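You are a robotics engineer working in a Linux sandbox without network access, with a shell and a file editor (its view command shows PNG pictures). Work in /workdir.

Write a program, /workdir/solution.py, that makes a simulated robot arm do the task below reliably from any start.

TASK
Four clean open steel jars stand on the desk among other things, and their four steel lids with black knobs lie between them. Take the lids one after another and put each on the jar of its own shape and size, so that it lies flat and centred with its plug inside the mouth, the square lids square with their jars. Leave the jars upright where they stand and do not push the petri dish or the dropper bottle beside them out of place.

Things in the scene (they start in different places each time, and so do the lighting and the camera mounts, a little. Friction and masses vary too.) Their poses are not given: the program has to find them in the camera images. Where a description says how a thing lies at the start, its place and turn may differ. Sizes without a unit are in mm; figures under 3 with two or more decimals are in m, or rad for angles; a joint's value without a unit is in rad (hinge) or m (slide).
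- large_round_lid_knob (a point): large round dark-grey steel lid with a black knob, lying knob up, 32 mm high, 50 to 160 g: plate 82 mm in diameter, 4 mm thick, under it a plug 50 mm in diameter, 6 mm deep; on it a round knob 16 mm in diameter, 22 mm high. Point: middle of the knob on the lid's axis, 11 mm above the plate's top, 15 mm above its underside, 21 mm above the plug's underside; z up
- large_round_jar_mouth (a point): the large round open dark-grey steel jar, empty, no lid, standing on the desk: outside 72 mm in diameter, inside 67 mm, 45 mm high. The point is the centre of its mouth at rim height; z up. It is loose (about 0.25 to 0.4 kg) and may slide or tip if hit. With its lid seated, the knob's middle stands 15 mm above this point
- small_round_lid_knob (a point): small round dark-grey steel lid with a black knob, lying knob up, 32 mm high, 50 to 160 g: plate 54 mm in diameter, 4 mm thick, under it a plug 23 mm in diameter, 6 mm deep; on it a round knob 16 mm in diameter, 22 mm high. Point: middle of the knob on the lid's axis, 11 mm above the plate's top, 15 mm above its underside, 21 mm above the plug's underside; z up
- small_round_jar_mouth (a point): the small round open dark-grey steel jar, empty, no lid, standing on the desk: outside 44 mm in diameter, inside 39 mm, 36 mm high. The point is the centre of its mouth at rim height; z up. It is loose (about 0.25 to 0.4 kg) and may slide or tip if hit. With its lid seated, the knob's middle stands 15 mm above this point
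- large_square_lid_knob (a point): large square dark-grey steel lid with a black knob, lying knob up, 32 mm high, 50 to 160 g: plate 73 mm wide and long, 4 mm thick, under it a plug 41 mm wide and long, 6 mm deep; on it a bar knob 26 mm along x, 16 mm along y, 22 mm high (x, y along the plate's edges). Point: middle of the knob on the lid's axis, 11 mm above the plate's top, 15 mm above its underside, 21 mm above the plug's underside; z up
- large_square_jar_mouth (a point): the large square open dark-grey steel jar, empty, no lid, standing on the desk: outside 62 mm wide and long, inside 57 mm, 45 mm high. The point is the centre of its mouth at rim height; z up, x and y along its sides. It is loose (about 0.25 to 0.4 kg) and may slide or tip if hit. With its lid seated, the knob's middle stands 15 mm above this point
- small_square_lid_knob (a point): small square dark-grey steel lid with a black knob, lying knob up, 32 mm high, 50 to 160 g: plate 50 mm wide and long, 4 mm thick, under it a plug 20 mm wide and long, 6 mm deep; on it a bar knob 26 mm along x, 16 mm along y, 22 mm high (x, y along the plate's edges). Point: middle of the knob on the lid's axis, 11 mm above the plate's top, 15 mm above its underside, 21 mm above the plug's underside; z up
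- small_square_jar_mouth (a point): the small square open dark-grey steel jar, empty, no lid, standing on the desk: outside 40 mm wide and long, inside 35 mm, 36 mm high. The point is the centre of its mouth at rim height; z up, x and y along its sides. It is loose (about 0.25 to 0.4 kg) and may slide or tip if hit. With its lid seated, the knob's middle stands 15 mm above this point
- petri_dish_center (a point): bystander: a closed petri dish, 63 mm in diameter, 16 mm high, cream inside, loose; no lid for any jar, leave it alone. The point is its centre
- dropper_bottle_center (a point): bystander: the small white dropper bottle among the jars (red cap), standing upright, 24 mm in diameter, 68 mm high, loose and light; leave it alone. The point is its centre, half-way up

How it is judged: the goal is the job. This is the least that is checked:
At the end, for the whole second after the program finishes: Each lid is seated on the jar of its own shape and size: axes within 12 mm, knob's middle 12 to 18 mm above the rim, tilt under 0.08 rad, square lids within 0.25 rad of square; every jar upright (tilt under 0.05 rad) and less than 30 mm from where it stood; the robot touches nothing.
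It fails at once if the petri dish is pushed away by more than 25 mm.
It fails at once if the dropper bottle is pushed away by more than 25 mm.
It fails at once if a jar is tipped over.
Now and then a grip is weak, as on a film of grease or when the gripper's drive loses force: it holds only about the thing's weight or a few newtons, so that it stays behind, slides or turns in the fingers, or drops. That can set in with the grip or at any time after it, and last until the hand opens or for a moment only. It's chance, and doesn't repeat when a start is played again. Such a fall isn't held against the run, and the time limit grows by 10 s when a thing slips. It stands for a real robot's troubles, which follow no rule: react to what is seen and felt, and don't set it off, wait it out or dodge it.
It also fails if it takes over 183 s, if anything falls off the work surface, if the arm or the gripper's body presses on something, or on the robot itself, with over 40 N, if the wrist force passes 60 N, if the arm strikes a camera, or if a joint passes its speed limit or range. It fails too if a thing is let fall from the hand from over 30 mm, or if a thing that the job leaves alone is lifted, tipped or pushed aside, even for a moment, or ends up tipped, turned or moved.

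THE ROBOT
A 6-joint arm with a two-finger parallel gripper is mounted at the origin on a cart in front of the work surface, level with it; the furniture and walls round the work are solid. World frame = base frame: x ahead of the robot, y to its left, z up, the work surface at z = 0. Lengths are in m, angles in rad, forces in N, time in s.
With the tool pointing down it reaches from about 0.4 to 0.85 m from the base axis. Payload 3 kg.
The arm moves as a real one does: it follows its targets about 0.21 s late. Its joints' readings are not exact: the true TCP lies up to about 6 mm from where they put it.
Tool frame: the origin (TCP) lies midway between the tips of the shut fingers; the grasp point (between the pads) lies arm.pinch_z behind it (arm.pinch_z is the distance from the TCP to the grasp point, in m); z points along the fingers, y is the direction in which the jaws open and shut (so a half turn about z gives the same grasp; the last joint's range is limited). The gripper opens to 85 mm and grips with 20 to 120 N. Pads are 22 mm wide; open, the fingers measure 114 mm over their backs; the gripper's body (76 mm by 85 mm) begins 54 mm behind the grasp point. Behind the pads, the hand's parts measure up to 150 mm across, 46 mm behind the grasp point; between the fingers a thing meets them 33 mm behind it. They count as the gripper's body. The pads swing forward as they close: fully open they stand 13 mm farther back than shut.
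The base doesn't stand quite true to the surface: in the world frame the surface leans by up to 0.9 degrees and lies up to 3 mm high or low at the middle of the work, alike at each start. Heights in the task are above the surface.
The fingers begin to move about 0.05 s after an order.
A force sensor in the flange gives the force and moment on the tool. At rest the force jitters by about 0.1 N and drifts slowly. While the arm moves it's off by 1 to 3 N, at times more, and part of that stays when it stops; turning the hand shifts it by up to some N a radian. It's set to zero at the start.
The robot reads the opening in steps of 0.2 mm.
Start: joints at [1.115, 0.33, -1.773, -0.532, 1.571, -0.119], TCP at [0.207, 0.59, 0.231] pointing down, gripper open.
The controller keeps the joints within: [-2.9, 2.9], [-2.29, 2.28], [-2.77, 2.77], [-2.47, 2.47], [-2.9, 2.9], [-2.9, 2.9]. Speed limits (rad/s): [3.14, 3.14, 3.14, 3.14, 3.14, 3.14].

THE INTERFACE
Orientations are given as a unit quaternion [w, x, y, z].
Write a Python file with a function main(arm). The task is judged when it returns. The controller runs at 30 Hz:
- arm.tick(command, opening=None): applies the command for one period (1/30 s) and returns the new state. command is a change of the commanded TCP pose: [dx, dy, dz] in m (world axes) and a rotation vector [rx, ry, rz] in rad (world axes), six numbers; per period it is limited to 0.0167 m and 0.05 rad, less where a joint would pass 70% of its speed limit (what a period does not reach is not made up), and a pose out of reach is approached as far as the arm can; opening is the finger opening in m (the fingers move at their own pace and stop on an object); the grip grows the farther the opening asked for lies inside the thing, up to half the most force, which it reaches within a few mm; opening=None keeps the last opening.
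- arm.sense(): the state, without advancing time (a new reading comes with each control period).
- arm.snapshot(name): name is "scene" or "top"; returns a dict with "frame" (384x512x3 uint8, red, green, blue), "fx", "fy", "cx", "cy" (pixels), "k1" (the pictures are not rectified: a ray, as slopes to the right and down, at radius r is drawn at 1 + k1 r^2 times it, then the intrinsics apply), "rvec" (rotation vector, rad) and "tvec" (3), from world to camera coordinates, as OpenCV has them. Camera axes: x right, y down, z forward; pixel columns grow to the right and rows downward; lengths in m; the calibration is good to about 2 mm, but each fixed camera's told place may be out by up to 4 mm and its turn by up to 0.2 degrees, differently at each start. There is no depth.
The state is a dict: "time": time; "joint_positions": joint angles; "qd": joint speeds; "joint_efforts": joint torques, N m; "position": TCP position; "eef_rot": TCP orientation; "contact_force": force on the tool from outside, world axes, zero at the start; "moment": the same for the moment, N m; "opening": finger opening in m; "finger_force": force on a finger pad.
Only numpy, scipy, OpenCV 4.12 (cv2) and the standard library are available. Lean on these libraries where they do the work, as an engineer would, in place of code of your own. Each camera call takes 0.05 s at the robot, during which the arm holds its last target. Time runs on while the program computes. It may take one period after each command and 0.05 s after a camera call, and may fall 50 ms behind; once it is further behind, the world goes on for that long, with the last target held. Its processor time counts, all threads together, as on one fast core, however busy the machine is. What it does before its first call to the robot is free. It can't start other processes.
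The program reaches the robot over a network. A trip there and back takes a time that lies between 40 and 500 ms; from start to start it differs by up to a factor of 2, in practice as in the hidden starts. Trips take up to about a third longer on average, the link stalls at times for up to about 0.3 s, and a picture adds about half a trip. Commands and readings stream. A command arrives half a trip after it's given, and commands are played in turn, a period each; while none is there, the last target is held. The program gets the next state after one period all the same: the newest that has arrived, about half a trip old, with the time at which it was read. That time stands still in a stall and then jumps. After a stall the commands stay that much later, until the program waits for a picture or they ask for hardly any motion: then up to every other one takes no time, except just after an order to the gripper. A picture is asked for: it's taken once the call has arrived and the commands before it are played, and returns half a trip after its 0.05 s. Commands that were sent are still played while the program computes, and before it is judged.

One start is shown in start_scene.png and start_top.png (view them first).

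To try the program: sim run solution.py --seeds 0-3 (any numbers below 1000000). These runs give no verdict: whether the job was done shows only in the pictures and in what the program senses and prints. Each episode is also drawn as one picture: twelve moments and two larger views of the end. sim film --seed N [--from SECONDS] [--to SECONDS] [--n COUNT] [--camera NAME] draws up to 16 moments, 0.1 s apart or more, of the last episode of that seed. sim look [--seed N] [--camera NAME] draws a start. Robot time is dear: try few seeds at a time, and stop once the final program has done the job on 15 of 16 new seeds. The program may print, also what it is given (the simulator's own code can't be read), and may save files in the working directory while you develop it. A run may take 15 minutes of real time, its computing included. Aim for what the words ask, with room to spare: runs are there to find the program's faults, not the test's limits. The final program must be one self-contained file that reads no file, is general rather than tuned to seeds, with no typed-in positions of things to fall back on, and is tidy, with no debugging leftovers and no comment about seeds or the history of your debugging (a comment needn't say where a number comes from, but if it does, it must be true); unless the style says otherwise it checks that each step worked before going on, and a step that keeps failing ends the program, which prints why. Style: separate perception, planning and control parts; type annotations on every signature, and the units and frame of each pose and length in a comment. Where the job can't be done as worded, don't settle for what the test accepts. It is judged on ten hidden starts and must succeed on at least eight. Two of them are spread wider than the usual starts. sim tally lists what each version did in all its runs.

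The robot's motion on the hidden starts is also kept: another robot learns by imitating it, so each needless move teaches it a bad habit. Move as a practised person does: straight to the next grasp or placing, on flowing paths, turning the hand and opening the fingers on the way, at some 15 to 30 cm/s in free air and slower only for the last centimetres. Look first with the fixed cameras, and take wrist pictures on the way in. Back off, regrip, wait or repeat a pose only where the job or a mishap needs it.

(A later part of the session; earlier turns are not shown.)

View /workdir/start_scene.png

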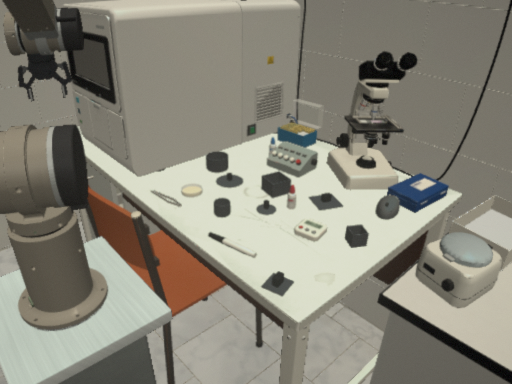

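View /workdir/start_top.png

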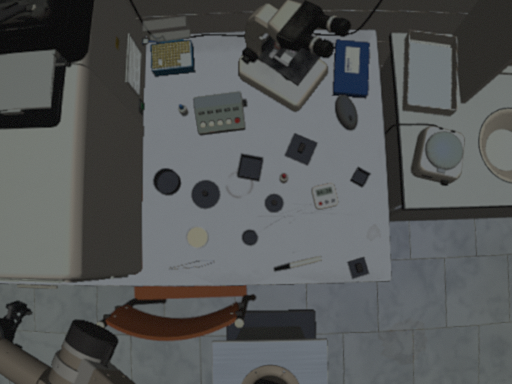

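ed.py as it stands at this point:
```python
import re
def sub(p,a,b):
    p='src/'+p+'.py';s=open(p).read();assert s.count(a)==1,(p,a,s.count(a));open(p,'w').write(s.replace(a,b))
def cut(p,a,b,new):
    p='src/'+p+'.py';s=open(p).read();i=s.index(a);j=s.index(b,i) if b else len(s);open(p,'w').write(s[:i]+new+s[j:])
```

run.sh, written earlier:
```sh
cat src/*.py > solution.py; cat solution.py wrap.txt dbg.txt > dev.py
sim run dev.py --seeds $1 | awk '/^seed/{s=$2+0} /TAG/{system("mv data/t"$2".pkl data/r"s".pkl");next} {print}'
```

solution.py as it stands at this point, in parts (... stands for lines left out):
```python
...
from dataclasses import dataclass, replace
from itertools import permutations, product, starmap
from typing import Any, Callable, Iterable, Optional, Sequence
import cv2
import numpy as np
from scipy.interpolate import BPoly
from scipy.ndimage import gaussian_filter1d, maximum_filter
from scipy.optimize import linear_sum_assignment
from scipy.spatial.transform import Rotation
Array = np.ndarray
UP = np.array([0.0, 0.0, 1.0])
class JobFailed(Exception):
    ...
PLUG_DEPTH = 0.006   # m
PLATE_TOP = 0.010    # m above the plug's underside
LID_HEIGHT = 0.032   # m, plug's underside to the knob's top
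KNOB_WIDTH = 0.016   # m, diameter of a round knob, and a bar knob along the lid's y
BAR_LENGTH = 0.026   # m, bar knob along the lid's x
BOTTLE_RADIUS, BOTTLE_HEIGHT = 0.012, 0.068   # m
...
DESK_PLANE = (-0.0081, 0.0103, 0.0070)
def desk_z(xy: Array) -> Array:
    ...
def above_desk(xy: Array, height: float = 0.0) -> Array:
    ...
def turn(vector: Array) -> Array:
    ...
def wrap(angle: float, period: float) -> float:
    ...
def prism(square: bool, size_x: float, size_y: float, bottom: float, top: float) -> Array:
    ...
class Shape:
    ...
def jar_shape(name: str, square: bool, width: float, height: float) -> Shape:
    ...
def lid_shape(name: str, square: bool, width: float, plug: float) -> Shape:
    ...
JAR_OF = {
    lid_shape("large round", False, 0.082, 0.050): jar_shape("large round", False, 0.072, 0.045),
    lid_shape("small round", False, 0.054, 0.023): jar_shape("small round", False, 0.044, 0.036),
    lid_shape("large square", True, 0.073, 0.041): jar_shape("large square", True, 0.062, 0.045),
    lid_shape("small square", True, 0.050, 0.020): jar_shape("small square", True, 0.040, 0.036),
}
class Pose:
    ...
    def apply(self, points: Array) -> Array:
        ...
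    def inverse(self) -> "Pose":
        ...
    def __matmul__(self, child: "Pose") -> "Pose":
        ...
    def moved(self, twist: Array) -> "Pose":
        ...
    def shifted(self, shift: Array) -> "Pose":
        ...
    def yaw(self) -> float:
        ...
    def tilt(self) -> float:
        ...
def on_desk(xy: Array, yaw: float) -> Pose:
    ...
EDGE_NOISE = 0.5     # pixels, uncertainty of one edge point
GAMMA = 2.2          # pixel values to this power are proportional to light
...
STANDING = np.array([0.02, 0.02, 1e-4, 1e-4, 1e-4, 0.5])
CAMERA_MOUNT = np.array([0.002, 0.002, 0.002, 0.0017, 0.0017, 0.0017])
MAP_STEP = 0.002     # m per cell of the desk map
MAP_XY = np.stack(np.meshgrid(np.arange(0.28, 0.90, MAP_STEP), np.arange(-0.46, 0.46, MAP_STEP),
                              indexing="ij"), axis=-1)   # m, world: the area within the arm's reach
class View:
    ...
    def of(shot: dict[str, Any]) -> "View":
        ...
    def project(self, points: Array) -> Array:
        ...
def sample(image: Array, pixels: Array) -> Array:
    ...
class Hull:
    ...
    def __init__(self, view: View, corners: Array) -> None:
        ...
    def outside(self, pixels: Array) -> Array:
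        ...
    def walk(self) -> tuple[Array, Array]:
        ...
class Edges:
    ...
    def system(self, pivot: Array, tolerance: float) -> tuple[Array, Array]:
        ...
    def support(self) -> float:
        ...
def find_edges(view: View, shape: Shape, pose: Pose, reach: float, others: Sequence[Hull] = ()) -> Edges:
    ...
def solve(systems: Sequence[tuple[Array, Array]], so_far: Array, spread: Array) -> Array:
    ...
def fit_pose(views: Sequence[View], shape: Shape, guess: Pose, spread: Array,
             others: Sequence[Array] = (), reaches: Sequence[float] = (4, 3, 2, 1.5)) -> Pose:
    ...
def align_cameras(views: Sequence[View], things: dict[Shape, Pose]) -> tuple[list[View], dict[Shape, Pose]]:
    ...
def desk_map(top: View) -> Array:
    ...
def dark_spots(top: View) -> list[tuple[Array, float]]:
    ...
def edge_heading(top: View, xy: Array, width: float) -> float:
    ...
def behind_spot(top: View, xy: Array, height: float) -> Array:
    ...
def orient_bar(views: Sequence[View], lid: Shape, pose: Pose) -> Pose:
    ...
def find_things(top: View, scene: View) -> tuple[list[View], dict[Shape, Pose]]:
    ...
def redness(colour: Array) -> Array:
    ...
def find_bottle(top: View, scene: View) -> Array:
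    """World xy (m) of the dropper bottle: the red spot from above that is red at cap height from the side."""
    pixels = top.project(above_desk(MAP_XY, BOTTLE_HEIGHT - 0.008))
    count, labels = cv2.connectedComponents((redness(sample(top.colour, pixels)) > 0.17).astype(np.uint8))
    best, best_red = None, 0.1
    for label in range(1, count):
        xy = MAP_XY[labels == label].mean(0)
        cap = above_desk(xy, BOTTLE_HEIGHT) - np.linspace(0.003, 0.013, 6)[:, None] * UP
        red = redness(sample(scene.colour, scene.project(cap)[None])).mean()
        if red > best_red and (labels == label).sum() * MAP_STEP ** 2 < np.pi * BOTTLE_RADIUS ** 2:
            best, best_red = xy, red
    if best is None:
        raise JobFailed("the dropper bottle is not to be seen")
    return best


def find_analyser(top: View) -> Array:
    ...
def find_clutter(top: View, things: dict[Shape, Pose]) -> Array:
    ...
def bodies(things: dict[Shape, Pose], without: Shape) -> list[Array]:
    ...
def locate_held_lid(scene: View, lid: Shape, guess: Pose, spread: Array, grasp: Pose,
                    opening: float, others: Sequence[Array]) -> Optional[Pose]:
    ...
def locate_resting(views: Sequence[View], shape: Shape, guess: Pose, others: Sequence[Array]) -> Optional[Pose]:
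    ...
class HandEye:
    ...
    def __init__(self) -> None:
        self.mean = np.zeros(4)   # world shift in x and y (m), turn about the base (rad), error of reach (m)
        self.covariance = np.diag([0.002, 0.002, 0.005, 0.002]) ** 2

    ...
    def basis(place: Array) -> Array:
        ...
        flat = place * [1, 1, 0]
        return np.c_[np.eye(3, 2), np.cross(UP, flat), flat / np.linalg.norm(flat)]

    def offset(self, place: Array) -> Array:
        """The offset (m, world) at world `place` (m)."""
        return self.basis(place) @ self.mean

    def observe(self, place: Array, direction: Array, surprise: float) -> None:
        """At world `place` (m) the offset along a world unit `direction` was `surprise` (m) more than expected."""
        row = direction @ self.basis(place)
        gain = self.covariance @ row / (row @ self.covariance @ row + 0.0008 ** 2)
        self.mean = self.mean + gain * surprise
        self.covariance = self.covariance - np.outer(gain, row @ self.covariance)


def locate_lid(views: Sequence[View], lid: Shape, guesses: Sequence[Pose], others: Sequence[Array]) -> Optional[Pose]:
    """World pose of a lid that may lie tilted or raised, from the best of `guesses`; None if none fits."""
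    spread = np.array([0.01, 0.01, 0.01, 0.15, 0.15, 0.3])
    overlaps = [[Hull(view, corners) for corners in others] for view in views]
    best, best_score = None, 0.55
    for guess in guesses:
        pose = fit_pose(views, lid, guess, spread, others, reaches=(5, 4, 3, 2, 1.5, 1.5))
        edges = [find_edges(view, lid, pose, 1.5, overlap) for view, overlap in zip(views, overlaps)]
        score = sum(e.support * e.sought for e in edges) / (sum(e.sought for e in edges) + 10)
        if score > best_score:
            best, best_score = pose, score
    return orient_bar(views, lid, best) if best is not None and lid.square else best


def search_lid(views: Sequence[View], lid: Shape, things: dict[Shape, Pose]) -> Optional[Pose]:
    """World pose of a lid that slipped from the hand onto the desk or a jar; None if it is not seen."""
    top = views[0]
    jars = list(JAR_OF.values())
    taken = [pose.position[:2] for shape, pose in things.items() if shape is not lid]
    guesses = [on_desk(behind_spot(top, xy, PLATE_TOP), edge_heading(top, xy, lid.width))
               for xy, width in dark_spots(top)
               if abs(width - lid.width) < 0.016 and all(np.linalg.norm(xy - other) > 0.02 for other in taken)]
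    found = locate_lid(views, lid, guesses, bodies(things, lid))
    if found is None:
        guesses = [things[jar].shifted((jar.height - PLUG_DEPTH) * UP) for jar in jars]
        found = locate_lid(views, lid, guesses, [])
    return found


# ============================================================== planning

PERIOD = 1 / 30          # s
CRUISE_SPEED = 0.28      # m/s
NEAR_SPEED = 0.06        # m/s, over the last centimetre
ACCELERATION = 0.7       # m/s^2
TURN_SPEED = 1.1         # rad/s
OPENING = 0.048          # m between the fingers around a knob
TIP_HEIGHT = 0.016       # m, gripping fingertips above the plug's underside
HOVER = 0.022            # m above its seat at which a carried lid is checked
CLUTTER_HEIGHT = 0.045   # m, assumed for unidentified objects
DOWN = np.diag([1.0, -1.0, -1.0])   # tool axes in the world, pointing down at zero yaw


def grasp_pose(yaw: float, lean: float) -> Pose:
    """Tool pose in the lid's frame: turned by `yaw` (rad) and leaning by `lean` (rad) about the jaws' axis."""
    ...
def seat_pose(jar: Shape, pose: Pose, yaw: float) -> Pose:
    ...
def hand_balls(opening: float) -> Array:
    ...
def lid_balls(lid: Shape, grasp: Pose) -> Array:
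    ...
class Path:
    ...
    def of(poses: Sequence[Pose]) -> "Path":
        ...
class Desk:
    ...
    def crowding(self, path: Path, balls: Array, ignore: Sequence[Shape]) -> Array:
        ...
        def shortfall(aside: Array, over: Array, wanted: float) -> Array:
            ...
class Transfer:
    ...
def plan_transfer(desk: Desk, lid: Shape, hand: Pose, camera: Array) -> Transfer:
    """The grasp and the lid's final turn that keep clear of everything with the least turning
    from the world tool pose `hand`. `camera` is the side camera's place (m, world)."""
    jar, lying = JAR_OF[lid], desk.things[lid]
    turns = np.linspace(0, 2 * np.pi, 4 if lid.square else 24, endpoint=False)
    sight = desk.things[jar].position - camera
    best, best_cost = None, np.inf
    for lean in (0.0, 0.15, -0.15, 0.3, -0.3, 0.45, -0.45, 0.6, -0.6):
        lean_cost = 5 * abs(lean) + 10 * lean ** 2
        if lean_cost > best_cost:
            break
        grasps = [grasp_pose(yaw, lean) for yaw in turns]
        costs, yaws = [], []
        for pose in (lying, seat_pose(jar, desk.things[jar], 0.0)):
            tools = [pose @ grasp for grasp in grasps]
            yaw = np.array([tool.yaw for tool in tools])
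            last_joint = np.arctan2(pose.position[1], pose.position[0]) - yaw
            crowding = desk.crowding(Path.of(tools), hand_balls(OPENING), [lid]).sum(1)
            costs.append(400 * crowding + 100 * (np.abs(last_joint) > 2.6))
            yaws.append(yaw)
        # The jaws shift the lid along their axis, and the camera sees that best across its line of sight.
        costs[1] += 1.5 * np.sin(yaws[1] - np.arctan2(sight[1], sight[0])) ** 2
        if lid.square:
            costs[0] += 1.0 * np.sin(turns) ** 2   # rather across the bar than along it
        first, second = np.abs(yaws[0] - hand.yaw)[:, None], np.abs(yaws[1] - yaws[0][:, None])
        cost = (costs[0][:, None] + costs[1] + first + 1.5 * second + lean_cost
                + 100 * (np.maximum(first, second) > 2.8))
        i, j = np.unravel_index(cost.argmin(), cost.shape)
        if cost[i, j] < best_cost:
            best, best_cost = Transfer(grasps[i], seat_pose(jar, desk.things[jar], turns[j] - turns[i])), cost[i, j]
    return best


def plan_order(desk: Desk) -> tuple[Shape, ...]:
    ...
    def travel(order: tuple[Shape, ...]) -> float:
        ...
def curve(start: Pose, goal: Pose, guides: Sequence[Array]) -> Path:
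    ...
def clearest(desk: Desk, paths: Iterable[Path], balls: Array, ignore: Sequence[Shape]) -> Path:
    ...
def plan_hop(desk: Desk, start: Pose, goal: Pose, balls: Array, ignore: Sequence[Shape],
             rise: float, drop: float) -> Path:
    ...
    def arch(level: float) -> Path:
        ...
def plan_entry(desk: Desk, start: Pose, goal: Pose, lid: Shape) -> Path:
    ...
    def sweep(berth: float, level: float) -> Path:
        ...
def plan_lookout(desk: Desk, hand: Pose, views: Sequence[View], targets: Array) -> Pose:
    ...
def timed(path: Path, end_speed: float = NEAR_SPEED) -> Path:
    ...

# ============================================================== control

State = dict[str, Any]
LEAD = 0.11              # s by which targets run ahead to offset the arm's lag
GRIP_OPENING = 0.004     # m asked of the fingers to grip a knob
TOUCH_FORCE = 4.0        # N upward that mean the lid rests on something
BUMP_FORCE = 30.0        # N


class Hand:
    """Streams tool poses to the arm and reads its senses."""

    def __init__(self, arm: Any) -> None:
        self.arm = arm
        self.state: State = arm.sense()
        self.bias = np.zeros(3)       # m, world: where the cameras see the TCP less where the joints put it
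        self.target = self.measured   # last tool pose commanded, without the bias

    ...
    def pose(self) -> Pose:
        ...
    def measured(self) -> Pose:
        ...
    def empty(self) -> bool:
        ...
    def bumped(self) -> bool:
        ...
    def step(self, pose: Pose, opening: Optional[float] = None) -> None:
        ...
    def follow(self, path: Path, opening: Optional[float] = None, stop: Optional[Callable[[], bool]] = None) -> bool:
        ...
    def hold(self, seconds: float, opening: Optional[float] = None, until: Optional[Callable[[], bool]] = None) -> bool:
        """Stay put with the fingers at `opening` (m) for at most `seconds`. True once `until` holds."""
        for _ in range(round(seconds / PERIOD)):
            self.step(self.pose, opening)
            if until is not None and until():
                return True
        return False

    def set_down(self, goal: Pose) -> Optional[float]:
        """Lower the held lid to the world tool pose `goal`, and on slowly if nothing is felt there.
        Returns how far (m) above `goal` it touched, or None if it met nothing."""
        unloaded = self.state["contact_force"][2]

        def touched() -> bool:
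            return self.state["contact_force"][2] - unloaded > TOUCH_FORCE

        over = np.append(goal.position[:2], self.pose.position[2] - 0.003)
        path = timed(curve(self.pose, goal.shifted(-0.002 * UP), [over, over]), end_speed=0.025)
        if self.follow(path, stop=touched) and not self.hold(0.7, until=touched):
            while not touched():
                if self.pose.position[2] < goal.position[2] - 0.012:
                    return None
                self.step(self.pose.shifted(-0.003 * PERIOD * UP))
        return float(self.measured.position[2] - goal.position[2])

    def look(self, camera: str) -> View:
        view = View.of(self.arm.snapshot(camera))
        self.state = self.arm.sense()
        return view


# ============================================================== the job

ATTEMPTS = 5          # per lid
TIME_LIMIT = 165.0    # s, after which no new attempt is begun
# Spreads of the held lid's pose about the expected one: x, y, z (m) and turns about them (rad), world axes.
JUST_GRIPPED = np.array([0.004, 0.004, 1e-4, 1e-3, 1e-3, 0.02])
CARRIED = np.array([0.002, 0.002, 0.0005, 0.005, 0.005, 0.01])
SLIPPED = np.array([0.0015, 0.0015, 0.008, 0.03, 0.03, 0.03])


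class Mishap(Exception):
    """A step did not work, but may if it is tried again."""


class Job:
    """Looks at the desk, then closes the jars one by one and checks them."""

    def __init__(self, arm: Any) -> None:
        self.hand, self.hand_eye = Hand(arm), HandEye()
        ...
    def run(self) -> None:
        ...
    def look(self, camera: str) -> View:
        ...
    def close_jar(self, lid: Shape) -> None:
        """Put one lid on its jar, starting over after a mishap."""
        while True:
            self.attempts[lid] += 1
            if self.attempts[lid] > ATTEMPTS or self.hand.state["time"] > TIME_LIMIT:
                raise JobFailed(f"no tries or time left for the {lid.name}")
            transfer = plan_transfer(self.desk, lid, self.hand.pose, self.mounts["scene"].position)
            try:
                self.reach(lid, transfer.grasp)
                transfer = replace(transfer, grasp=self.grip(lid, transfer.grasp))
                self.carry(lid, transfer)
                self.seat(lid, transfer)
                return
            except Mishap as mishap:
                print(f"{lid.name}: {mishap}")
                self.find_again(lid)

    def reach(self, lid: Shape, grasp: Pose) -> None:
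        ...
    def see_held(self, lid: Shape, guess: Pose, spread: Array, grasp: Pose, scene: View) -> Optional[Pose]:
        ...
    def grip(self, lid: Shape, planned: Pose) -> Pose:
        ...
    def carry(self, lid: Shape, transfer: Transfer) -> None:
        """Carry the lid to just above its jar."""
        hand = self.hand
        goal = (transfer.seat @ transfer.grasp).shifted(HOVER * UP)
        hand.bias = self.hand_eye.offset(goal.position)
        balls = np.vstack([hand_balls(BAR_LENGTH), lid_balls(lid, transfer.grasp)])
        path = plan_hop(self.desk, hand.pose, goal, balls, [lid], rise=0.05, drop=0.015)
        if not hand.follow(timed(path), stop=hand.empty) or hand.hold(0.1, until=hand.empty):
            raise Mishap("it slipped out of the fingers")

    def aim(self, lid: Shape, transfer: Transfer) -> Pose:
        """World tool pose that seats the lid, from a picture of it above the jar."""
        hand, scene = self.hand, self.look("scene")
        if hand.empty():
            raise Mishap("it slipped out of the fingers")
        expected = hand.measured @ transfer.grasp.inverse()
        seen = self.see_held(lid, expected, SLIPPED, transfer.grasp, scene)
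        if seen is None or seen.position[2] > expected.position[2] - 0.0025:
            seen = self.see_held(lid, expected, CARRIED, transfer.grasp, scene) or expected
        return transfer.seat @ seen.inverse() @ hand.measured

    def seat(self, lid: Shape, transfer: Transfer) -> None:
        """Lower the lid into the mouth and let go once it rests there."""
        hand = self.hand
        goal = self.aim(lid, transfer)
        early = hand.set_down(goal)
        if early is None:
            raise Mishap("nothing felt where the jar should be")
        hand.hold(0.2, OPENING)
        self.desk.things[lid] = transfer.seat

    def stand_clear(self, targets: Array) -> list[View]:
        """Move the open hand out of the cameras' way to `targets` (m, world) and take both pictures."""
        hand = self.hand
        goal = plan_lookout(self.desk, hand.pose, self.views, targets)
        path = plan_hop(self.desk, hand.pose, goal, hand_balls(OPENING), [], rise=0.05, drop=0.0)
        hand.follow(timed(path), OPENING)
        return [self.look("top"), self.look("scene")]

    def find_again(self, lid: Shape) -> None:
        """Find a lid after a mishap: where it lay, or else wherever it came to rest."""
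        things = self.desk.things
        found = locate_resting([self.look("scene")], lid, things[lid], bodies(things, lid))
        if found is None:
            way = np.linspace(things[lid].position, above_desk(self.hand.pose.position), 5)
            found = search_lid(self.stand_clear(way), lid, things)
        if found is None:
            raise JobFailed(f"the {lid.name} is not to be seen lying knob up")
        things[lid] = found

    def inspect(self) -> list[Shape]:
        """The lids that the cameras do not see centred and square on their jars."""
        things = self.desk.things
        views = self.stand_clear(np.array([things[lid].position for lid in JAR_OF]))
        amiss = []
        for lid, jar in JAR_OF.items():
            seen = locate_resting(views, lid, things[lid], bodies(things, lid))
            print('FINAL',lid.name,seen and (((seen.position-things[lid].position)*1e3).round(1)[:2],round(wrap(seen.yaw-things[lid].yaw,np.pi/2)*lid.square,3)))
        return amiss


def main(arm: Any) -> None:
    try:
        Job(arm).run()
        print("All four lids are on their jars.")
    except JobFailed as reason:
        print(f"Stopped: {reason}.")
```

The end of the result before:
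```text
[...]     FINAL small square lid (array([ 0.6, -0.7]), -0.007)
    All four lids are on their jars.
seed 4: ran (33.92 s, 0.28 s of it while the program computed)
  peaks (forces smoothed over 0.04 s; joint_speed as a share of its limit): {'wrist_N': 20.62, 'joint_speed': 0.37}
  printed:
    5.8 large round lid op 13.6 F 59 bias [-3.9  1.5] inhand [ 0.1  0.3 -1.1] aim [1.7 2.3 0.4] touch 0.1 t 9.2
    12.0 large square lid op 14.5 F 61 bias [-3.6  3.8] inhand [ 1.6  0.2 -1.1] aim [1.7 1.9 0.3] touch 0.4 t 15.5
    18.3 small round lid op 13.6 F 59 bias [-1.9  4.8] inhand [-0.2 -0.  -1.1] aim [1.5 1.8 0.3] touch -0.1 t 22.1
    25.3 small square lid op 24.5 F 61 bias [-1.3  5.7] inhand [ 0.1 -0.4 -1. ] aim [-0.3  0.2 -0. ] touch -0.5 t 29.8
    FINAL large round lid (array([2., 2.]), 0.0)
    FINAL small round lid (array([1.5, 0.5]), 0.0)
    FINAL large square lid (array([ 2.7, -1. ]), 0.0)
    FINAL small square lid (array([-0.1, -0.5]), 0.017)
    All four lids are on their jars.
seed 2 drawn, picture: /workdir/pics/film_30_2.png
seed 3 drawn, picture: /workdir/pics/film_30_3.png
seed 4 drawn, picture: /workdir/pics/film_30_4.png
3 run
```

```bash
cd /workdir; python3 - <<'E'
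from ed import *
sub('d_plan',"HOVER = 0.022            # m above its seat at which a carried lid is checked","HOVER = 0.012            # m above its seat from where a lid is lowered by feel")
sub('c_perc',"np.diag([0.002, 0.002, 0.005, 0.002])","np.diag([0.003, 0.003, 0.005, 0.002])")
sub('c_perc',"    def observe(",'''    def doubt(self, pick: Pose, place: Pose) -> float:
        """Standard deviation (m) of where a thing ends up that is carried between two world tool poses."""
        effect = self.basis(place.position) - place.rotation @ pick.rotation.T @ self.basis(pick.position)
        return float(np.sqrt(np.trace(effect @ self.covariance @ effect.T)))

    def observe(''')
cut('e_ctl',"    def set_down",None,'''    def set_down(self, goal: Pose) -> Optional[float]:
        """Lower the held lid by feel to the world tool pose `goal`.
        Returns how far (m) above `goal` it touched, or None if it was lost or met nothing."""
        forces = [self.state["contact_force"][2]]

        def over() -> bool:
            forces.append(self.state["contact_force"][2])
            return self.empty() or forces[-1] - np.median(forces) > TOUCH_FORCE

        def sink(depth: float) -> bool:
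            end = goal.position - depth * UP
            duration = (self.pose.position[2] - end[2]) / min(OVERRUN / self.reaction, 0.02)
            for position in np.linspace(self.pose.position, end, max(round(duration / PERIOD), 2)):
                self.step(Pose(position, goal.rotation))
                if over():
                    return True
            return self.hold(self.reaction + 0.3, until=over)

        if (sink(0.0025) or sink(0.008)) and not self.empty():
            return float(self.measured.position[2] - goal.position[2])
        return None

    def release(self) -> None:
        """Stop pressing and open the fingers."""
        self.step(self.pose.shifted(np.clip(self.measured.position[2] - self.pose.position[2], 0, OVERRUN) * UP), OPENING)
        self.hold(0.2)

    def look(self, camera: str) -> View:
        asked = self.state["time"]
        view = View.of(self.arm.snapshot(camera))
        self.state = self.arm.sense()
        self.reaction = (self.state["time"] - asked) / 1.5 + 0.05   # a picture takes a trip and a half
        return view


''')
sub('e_ctl',"        self.target = self.measured","        self.reaction = 0.5           # s from a touch until the arm can answer it\n        self.target = self.measured")
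sub('e_ctl',"BUMP_FORCE =","OVERRUN = 0.0035         # m the target may sink past a touch; the arm presses with about 10 N per mm\nBUMP_FORCE =")
cut('f_job',"SLIPPED =","\n\nclass Mishap","")
sub('f_job',"CARRIED = np.array([0.002, 0.002, 0.0005, 0.005, 0.005, 0.01])","CARRIED = np.array([0.003, 0.003, 0.002, 0.005, 0.005, 0.01])")
sub('f_job'," or hand.hold(0.1, until=hand.empty):",":")
sub('f_job',"hand.follow(timed(path), stop=hand.empty)","hand.follow(timed(path, end_speed=0.04), stop=hand.empty)")
cut('f_job',"    def aim(","    def stand_clear",'''    def aim(self, lid: Shape, transfer: Transfer) -> Pose:
        """World tool pose that seats the lid, corrected by a picture while the hand's offset is in doubt."""
        hand, goal = self.hand, transfer.seat @ transfer.grasp
        if self.hand_eye.doubt(self.desk.things[lid] @ transfer.grasp, goal) < 0.0025:
            return goal
        hand.hold(0.1)
        scene = self.look("scene")
        expected = hand.measured @ transfer.grasp.inverse()
        seen = self.see_held(lid, expected, CARRIED, transfer.grasp, scene) or expected
        return goal.shifted((expected.position - seen.position) * [1, 1, 0])

    def seat(self, lid: Shape, transfer: Transfer) -> None:
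        """Lower the lid into the mouth and let go once it rests there."""
        early = self.hand.set_down(self.aim(lid, transfer))
        if self.hand.empty():
            raise Mishap("it slipped out of the fingers")
        if early is None:
            raise JobFailed(f"no jar is felt under the {lid.name}")
        self.hand.release()
        self.desk.things[lid] = transfer.seat
        if abs(early) > PLUG_DEPTH / 2:
            raise Mishap(f"it touched down {early * 1000:.0f} mm above the expected height")

    def is_seated(self, lid: Shape) -> bool:
        """Whether the lid was last seen flat, centred and square on its jar."""
        jar = JAR_OF[lid]
        error = seat_pose(jar, self.desk.things[jar], 0.0).inverse() @ self.desk.things[lid]
        return bool(np.linalg.norm(error.position[:2]) < 0.006 and abs(error.position[2]) < 0.003 and error.tilt < 0.07
                    and (not lid.square or abs(wrap(error.yaw, np.pi / 2)) < 0.1))

''')
sub('f_job',"""        while True:
            self.attempts""","""        while not self.is_seated(lid):
            self.attempts""")
sub('f_job',"""                self.seat(lid, transfer)
                return
""","""                self.seat(lid, transfer)
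""")
cut('f_job',"    def find_again","\n\ndef main",'''    def find_again(self, lid: Shape) -> None:
        """Find a lid after a mishap: where it lay on the desk, or else wherever it came to rest."""
        things, found = self.desk.things, None
        way = np.linspace(things[lid].position, above_desk(self.hand.pose.position), 5)
        if not self.is_seated(lid):
            self.hand.step(self.hand.pose, OPENING)
            found = locate_resting([self.look("scene")], lid, things[lid], bodies(things, lid))
        self.update(lid, found or search_lid(self.stand_clear(way), lid, things))

    def update(self, lid: Shape, found: Optional[Pose]) -> None:
        """Note where a lid was `found` (world). If it was not, look once more with the arm elsewhere."""
        if found is None:
            hidden = above_desk(np.outer((0.75, 0.9, 1.0, 1.15), self.hand.pose.position))
            found = search_lid(self.stand_clear(hidden), lid, self.desk.things)
        if found is None:
            raise JobFailed(f"the {lid.name} is not to be seen lying knob up")
        self.desk.things[lid] = found

    def inspect(self) -> list[Shape]:
        """The lids that the cameras do not see seated."""
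        things = self.desk.things
        views = self.stand_clear(np.array([things[lid].position for lid in JAR_OF]))
        for lid in JAR_OF:
            self.update(lid, search_lid(views, lid, things))
        return [lid for lid in JAR_OF if not self.is_seated(lid)]
''')
cut('c_perc',"def search_lid",None,'''def search_lid(views: Sequence[View], lid: Shape, things: dict[Shape, Pose]) -> Optional[Pose]:
    """World pose of a lid out of the hand: on its jar, on the desk, or askew on something. None if not seen."""
    top, others, jar = views[0], bodies(things, lid), JAR_OF[lid]

    def guess_at(xy: Array, height: float) -> Pose:
        return on_desk(behind_spot(top, xy, height + PLATE_TOP), edge_heading(top, xy, lid.width)).shifted(height * UP)

    def guess_on(support: Shape) -> Pose:
        return guess_at(behind_spot(top, things[support].position[:2], -support.height), support.height - PLUG_DEPTH)

    taken = [pose.position[:2] for shape, pose in things.items() if shape is not lid]
    loose = [guess_at(xy, 0.0) for xy, width in dark_spots(top)
             if abs(width - lid.width) < 0.016 and all(np.linalg.norm(xy - other) > 0.02 for other in taken)]
    for guess in [guess_on(jar), *loose]:
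        found = locate_resting(views, lid, guess, others)
        if found is not None:
            break
    else:
        found = locate_lid(views, lid, [*loose, *map(guess_on, JAR_OF.values())], others)
    return orient_bar(views, lid, found) if found is not None and lid.square else found


''')
sub('c_perc',"    return orient_bar(views, lid, best) if best is not None and lid.square else best","    return best")
E
cat >> dbg0.txt <<'E'
def _u(s,r,lid,f):
    j=JAR_OF[lid];p=s.desk.things[lid];q=seat_pose(j,s.desk.things[j],0)
    print('  seen',lid.name,mm(p.position-q.position),'tilt %.2f yaw %.2f'%((q.inverse()@p).tilt,wrap(p.yaw-q.yaw,np.pi/2)*lid.square))
_w(Job,'update',_u)
E
cp dbg0.txt dbg.txt; sed -i 's/{print}/!\/drawn\/{print}/' run.sh; bash run.sh 7-12
cat > ff.py <<'E'
import pickle,sys,numpy as np
for sd in sys.argv[1:]:
    log,_=pickle.load(open(f'data/r{sd}.pkl','rb'));seg=[]
    for c,o,s in log+[(0,0,dict(opening=1))]:
        if s['opening']<.028: seg.append(s)
        elif seg:
            print(sd,'%.1f'%seg[0]['time'],' '.join('%.1f'%x['finger_force'] for x in seg[::max(1,len(seg)//22)]));seg=[]
E
python3 ff.py 7 8 9 10 11 12
```

```text
seed 7: ran (34.22 s, 0.39 s of it while the program computed)
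  peaks (forces smoothed over 0.04 s; joint_speed as a share of its limit): {'wrist_N': 20.74, 'joint_speed': 0.44}
  printed:
    5.3 small round lid op 13.6 F 58 bias [-2.8  3.1] inhand [ 0.9  0.1 -1. ] aim [0. 0. 0.] touch 0.2 t 9.9
    12.6 small square lid op 24.5 F 61 bias [-1.1  3. ] inhand [-0.2  0.  -0.5] aim [ 2.  -2.2  0. ] touch -0.3 t 17.0
    19.7 large round lid op 13.6 F 59 bias [-1.4  4.3] inhand [ 0.8  0.1 -1. ] aim [0. 0. 0.] touch -0.8 t 23.3
    25.8 large square lid op 14.5 F 61 bias [-1.9  3.7] inhand [-0.5 -0.  -0.8] aim [0. 0. 0.] touch 0.8 t 29.9
      seen large round lid [-0.3 -0.5 -0.1] tilt 0.00 yaw 0.00
      seen small round lid [ 2.2  0.7 -0.1] tilt 0.00 yaw -0.00
      seen large square lid [ 2.3  0.3 -0. ] tilt 0.00 yaw -0.01
      seen small square lid [1.  0.3 0. ] tilt 0.00 yaw 0.01
    All four lids are on their jars.
seed 8: ran (37.6 s, 0.58 s of it while the program computed)
  peaks (forces smoothed over 0.04 s; joint_speed as a share of its limit): {'wrist_N': 24.0, 'joint_speed': 0.48}
  printed:
    6.1 large round lid op 13.6 F 59 bias [-0.7  0.6] inhand [ 0.1  0.  -1.1] aim [0. 0. 0.] touch 0.7 t 12.0
    15.1 large square lid op 15.2 F 33 bias [1.1 3. ] inhand [ 1.1  0.2 -0.2] aim [0. 0. 0.] touch 0.4 t 19.6
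    22.6 small square lid op 14.5 F 61 bias [0.2 3.1] inhand [-1.6  0.6 -0.7] aim [0. 0. 0.] touch 0.7 t 26.5
    29.2 small round lid op 13.6 F 60 bias [0.1 3. ] inhand [-0.5  0.1 -0.8] aim [0. 0. 0.] touch 0.5 t 33.0
      seen large round lid [ 2.7  0.  -0. ] tilt 0.00 yaw 0.00
      seen small round lid [ 1.4 -0.6  0. ] tilt 0.00 yaw 0.00
      seen large square lid [ 2.  -1.2  0. ] tilt 0.00 yaw -0.00
      seen small square lid [ 1.6 -1.3  0. ] tilt 0.00 yaw 0.01
    All four lids are on their jars.
seed 9: ran (44.0 s, 0.71 s of it while the program computed)
  peaks (forces smoothed over 0.04 s; joint_speed as a share of its limit): {'wrist_N': 26.59, 'joint_speed': 0.52}
  printed:
    5.5 large round lid op 13.6 F 60 bias [-2.5  1.7] inhand [ 0.   0.1 -1. ] aim [0. 0. 0.] touch 0.1 t 10.5
    small square lid: no firm grip on the knob
      seen small square lid [ -71.8 -136.9  -31.8] tilt 0.00 yaw 0.77
    20.6 small square lid op 14.5 F 63 bias [-0.3  4.9] inhand [ 1.2  0.2 -1.3] aim [0. 0. 0.] touch 0.4 t 24.6
    27.3 large square lid op 14.5 F 62 bias [-0.2  5.3] inhand [-0.3 -0.2 -1. ] aim [0. 0. 0.] touch -0.6 t 32.0
    34.8 small round lid op 13.6 F 58 bias [-0.1  5.1] inhand [-0.5  0.2 -0.8] aim [0. 0. 0.] touch 0.3 t 39.3
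      seen large round lid [ 1.5  0.  -0.2] tilt 0.00 yaw 0.00
      seen small round lid [ 1.5 -0.6 -0.1] tilt 0.00 yaw -0.00
      seen large square lid [ 0.4 -0.5 -0. ] tilt 0.00 yaw -0.01
      seen small square lid [ 1.9  0.7 -0.1] tilt 0.00 yaw 0.01
    All four lids are on their jars.
seed 10: ran (38.39 s, 0.4 s of it while the program computed)
  peaks (forces smoothed over 0.04 s; joint_speed as a share of its limit): {'wrist_N': 31.7, 'joint_speed': 0.54}
  printed:
    5.8 large square lid op 14.5 F 63 bias [-2.3  2.3] inhand [ 1.1  0.1 -0.7] aim [0. 0. 0.] touch -0.3 t 10.1
    12.8 small round lid op 13.6 F 58 bias [-0.4  5. ] inhand [ 3.8  0.5 -1.2] aim [0. 0. 0.] touch 2.7 t 18.1
    21.2 large round lid op 13.6 F 59 bias [0.5 5.7] inhand [ 0.2  0.2 -0.9] aim [0. 0. 0.] touch -0.8 t 25.7
    28.7 small square lid op 14.5 F 63 bias [-0.3  5.1] inhand [-0.2  0.  -0.8] aim [0. 0. 0.] touch -0.3 t 33.8
      seen large round lid [ 0.4  0.1 -0.1] tilt 0.00 yaw -0.00
      seen small round lid [ 2.4  0.3 -0.1] tilt 0.00 yaw 0.00
      seen large square lid [ 0.6  1.6 -0. ] tilt 0.00 yaw 0.00
      seen small square lid [0.7 0.6 0. ] tilt 0.00 yaw -0.00
    All four lids are on their jars.
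seed 11: ran (36.18 s, 0.71 s of it while the program computed)
  peaks (forces smoothed over 0.04 s; joint_speed as a share of its limit): {'wrist_N': 22.21, 'joint_speed': 0.45}
  printed:
    5.3 large round lid op 13.6 F 60 bias [-5.6  4.3] inhand [ 0.5  0.3 -0.9] large round lid: it slipped out of the fingers
      seen large round lid [-25.9 415.5 -36.4] tilt 0.00 yaw -0.00
    9.0 large round lid op 13.6 F 60 bias [-5.4  4.7] inhand [ 0.1  0.1 -0.8] aim [0. 0. 0.] touch 0.6 t 13.1
    15.8 large square lid op 14.5 F 63 bias [-2.8  5.2] inhand [ 0.1 -0.  -1.1] aim [0. 0. 0.] touch 0.2 t 19.9
    22.5 small square lid op 14.5 F 61 bias [-4.3  5.1] inhand [ 0.1 -0.1 -1.2] aim [0. 0. 0.] touch 0.2 t 25.6
    28.2 small round lid op 13.6 F 59 bias [-4.4  4.7] inhand [ 0.4  0.2 -1.1] aim [0. 0. 0.] touch 1.1 t 31.7
      seen large round lid [ 2.2 -0.4 -0.1] tilt 0.00 yaw 0.00
      seen small round lid [ 1.6 -1.1 -0.1] tilt 0.00 yaw -0.00
      seen large square lid [ 1.3 -0.5 -0. ] tilt 0.00 yaw 0.00
      seen small square lid [ 1.3 -0.1 -0. ] tilt 0.00 yaw 0.01
    All four lids are on their jars.
seed 12: ran (36.74 s, 0.42 s of it while the program computed)
  peaks (forces smoothed over 0.04 s; joint_speed as a share of its limit): {'wrist_N': 26.78, 'joint_speed': 0.36}
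  printed:
    5.6 large square lid op 14.5 F 63 bias [-2.6  0.7] inhand [ 0.   0.1 -1. ] aim [0. 0. 0.] touch 0.7 t 10.1
    13.1 small round lid op 13.6 F 60 bias [-2.5  1. ] inhand [-1.   0.1 -0.8] aim [0. 0. 0.] touch 0.9 t 17.5
    20.3 small square lid op 24.5 F 61 bias [-2.4  1.2] inhand [ 0.7 -0.3 -1.4] aim [ 2.8 -1.9  0. ] touch 0.8 t 24.7
    27.5 large round lid op 13.6 F 58 bias [-1.4  4.2] inhand [ 2.6  0.2 -1. ] aim [0. 0. 0.] touch -0.6 t 32.3
      seen large round lid [-0.1 -1.1 -0.2] tilt 0.00 yaw -0.00
      seen small round lid [ 0.8 -0.3 -0.1] tilt 0.01 yaw 0.00
      seen large square lid [ 2.9 -0.6 -0.1] tilt 0.00 yaw 0.00
      seen small square lid [ 2.7 -0.7 -0.1] tilt 0.00 yaw 0.00
    All four lids are on their jars.
6 run
7 5.3 58.5 59.5 59.5 58.6 58.6 58.6 58.6 58.6 58.6 58.6 58.6 58.6 58.6 58.6 58.6 58.6 58.6 58.6 58.6 58.6 58.6 58.6 58.6 59.4 60.7 0.0
7 12.6 60.5 60.5 60.5 59.6 59.6 59.6 59.6 59.6 59.6 59.5 59.5 59.6 59.5 59.5 59.5 59.5 59.5 59.5 59.5 59.5 59.5 59.5 59.5 59.6 61.2 61.5
7 19.7 58.5 58.5 59.5 58.6 58.6 58.7 58.7 58.7 58.7 58.6 58.6 58.6 58.7 58.7 58.7 58.7 58.7 58.7 58.7 58.7 58.7 58.7 59.7 60.4 0.0
7 25.8 61.4 62.5 62.5 61.4 61.4 61.4 61.4 61.4 61.4 61.4 61.4 61.4 61.4 61.4 61.4 61.5 61.5 61.5 61.5 61.5 61.5 63.1 64.0
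8 6.1 59.4 59.4 58.9 45.6 45.6 45.6 45.6 45.6 45.6 45.6 45.6 45.6 45.6 45.6 45.6 45.6 45.6 45.6 45.6 45.6 45.6 45.6 45.7 45.6 0.0
8 15.1 32.7 32.6 32.0 31.9 32.0 32.0 32.0 32.0 32.0 31.9 31.9 31.9 31.9 31.9 31.9 31.9 31.9 31.9 31.9 31.9 33.1 34.2 0.0
8 22.6 61.2 61.2 61.2 60.7 60.6 60.6 60.6 60.6 60.6 60.7 60.7 60.7 60.7 60.7 60.7 60.7 60.7 60.7 60.7 61.1 61.9 63.4 0.0
8 29.2 59.8 59.8 59.8 58.6 58.7 58.6 58.6 58.6 58.6 58.6 58.6 58.6 58.6 58.6 58.6 58.6 58.6 58.6 58.6 59.2 60.6 61.2
9 5.5 59.6 31.3 29.3 29.0 29.0 29.0 29.0 29.0 29.0 29.0 29.0 29.0 29.0 29.0 29.0 29.0 29.0 29.0 29.0 29.0 29.0 29.0 29.8 30.4 0.0
9 13.8 7.0 7.0 6.9 6.9 6.9 6.9 6.9 6.9 6.9 6.9 6.8 6.8 6.8 6.8 6.8 6.8 6.8 6.8 6.8 6.8 6.8 6.8
9 20.6 62.6 62.6 62.6 62.6 60.8 60.7 60.7 60.7 60.7 60.7 60.7 60.7 60.7 60.7 60.7 60.7 60.7 60.7 60.7 60.7 60.8 62.5 63.4 0.0
9 27.3 62.1 63.5 63.5 62.1 62.1 62.1 62.1 62.1 62.1 62.1 62.1 62.1 62.1 62.1 62.1 62.1 62.1 62.1 62.1 62.1 63.9 65.0 0.0
9 34.8 58.5 59.2 59.2 59.2 58.6 58.6 58.6 58.6 58.5 58.5 58.5 58.6 58.6 58.6 58.6 58.6 58.6 58.6 58.6 58.6 58.6 58.6 58.6 60.3 61.2 0.0
10 5.8 63.1 63.1 63.1 63.1 61.4 61.4 61.4 61.4 61.4 61.4 61.4 61.4 61.4 61.4 61.4 61.4 61.4 61.4 61.4 61.4 61.4 61.4 63.3 63.8 42.6
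10 12.8 58.5 58.5 58.5 58.5 58.6 5.2 58.5 58.5 58.5 58.5 58.5 58.5 58.5 58.5 58.5 58.5 58.5 58.5 58.5 58.5 59.9 61.5
10 21.2 58.5 59.5 59.5 58.7 58.7 58.7 58.6 58.7 58.7 58.6 58.6 58.6 58.6 58.6 58.6 58.6 58.6 58.6 58.6 58.6 60.2 60.4 0.0
10 28.7 62.7 62.7 62.7 61.7 61.7 61.7 61.7 61.7 61.7 61.7 61.7 61.7 61.6 61.6 61.6 61.6 61.6 61.6 61.6 61.6 61.6 61.6 62.5 65.1 65.5
11 5.3 59.7 59.4 59.5 59.5 59.5 59.5 59.5 59.5 59.5 59.5 59.5 59.5 59.5 59.5 58.5 58.8 58.8 58.8 58.7 58.7 22.1 11.8 9.1 4.9 0.0 0.0 0.0
11 9.0 59.5 59.3 59.3 58.6 58.6 58.6 58.6 58.6 58.6 58.6 58.6 58.6 58.7 58.7 58.7 58.6 58.6 58.6 58.6 58.6 58.6 60.1 61.1
11 15.8 62.7 62.7 62.7 60.7 60.7 60.7 60.7 60.7 60.7 60.7 60.7 60.7 60.7 60.7 60.7 60.7 60.7 60.7 60.7 60.7 60.7 62.4 63.5
11 22.5 61.4 62.5 62.5 62.5 61.2 61.2 61.2 61.2 61.2 61.2 61.2 61.1 61.2 61.2 61.2 61.2 61.2 61.2 61.2 61.2 61.2 61.2 61.2 62.0 63.0 63.4
11 28.2 58.6 59.6 59.6 58.7 58.6 58.6 58.6 58.6 58.6 58.6 58.6 58.6 58.6 58.6 58.6 58.6 58.6 58.6 58.6 58.6 58.6 58.6 60.3 60.6
12 5.6 62.8 62.8 62.8 60.7 60.7 60.7 60.7 60.7 60.7 60.7 60.7 60.7 60.7 60.7 60.7 60.7 60.7 60.7 60.7 60.7 60.7 60.7 60.7 62.2 64.2 0.0
12 13.1 59.6 59.6 59.6 58.7 58.7 58.7 58.7 58.7 58.7 58.7 58.6 58.7 58.7 58.7 58.7 58.7 58.7 58.7 58.7 58.7 58.7 58.7 59.9 60.6 0.0
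12 20.3 60.7 60.7 60.7 60.7 59.3 59.3 59.3 59.2 59.2 59.2 59.2 59.2 59.2 59.2 59.2 59.2 59.2 59.2 59.2 59.2 59.2 59.2 59.2 59.2 60.7 61.3
12 27.5 58.5 59.1 59.2 58.7 58.7 58.7 58.7 58.7 58.7 58.7 58.7 58.7 58.7 58.7 58.7 58.7 58.7 58.7 58.7 58.7 58.7 59.8 60.3
```

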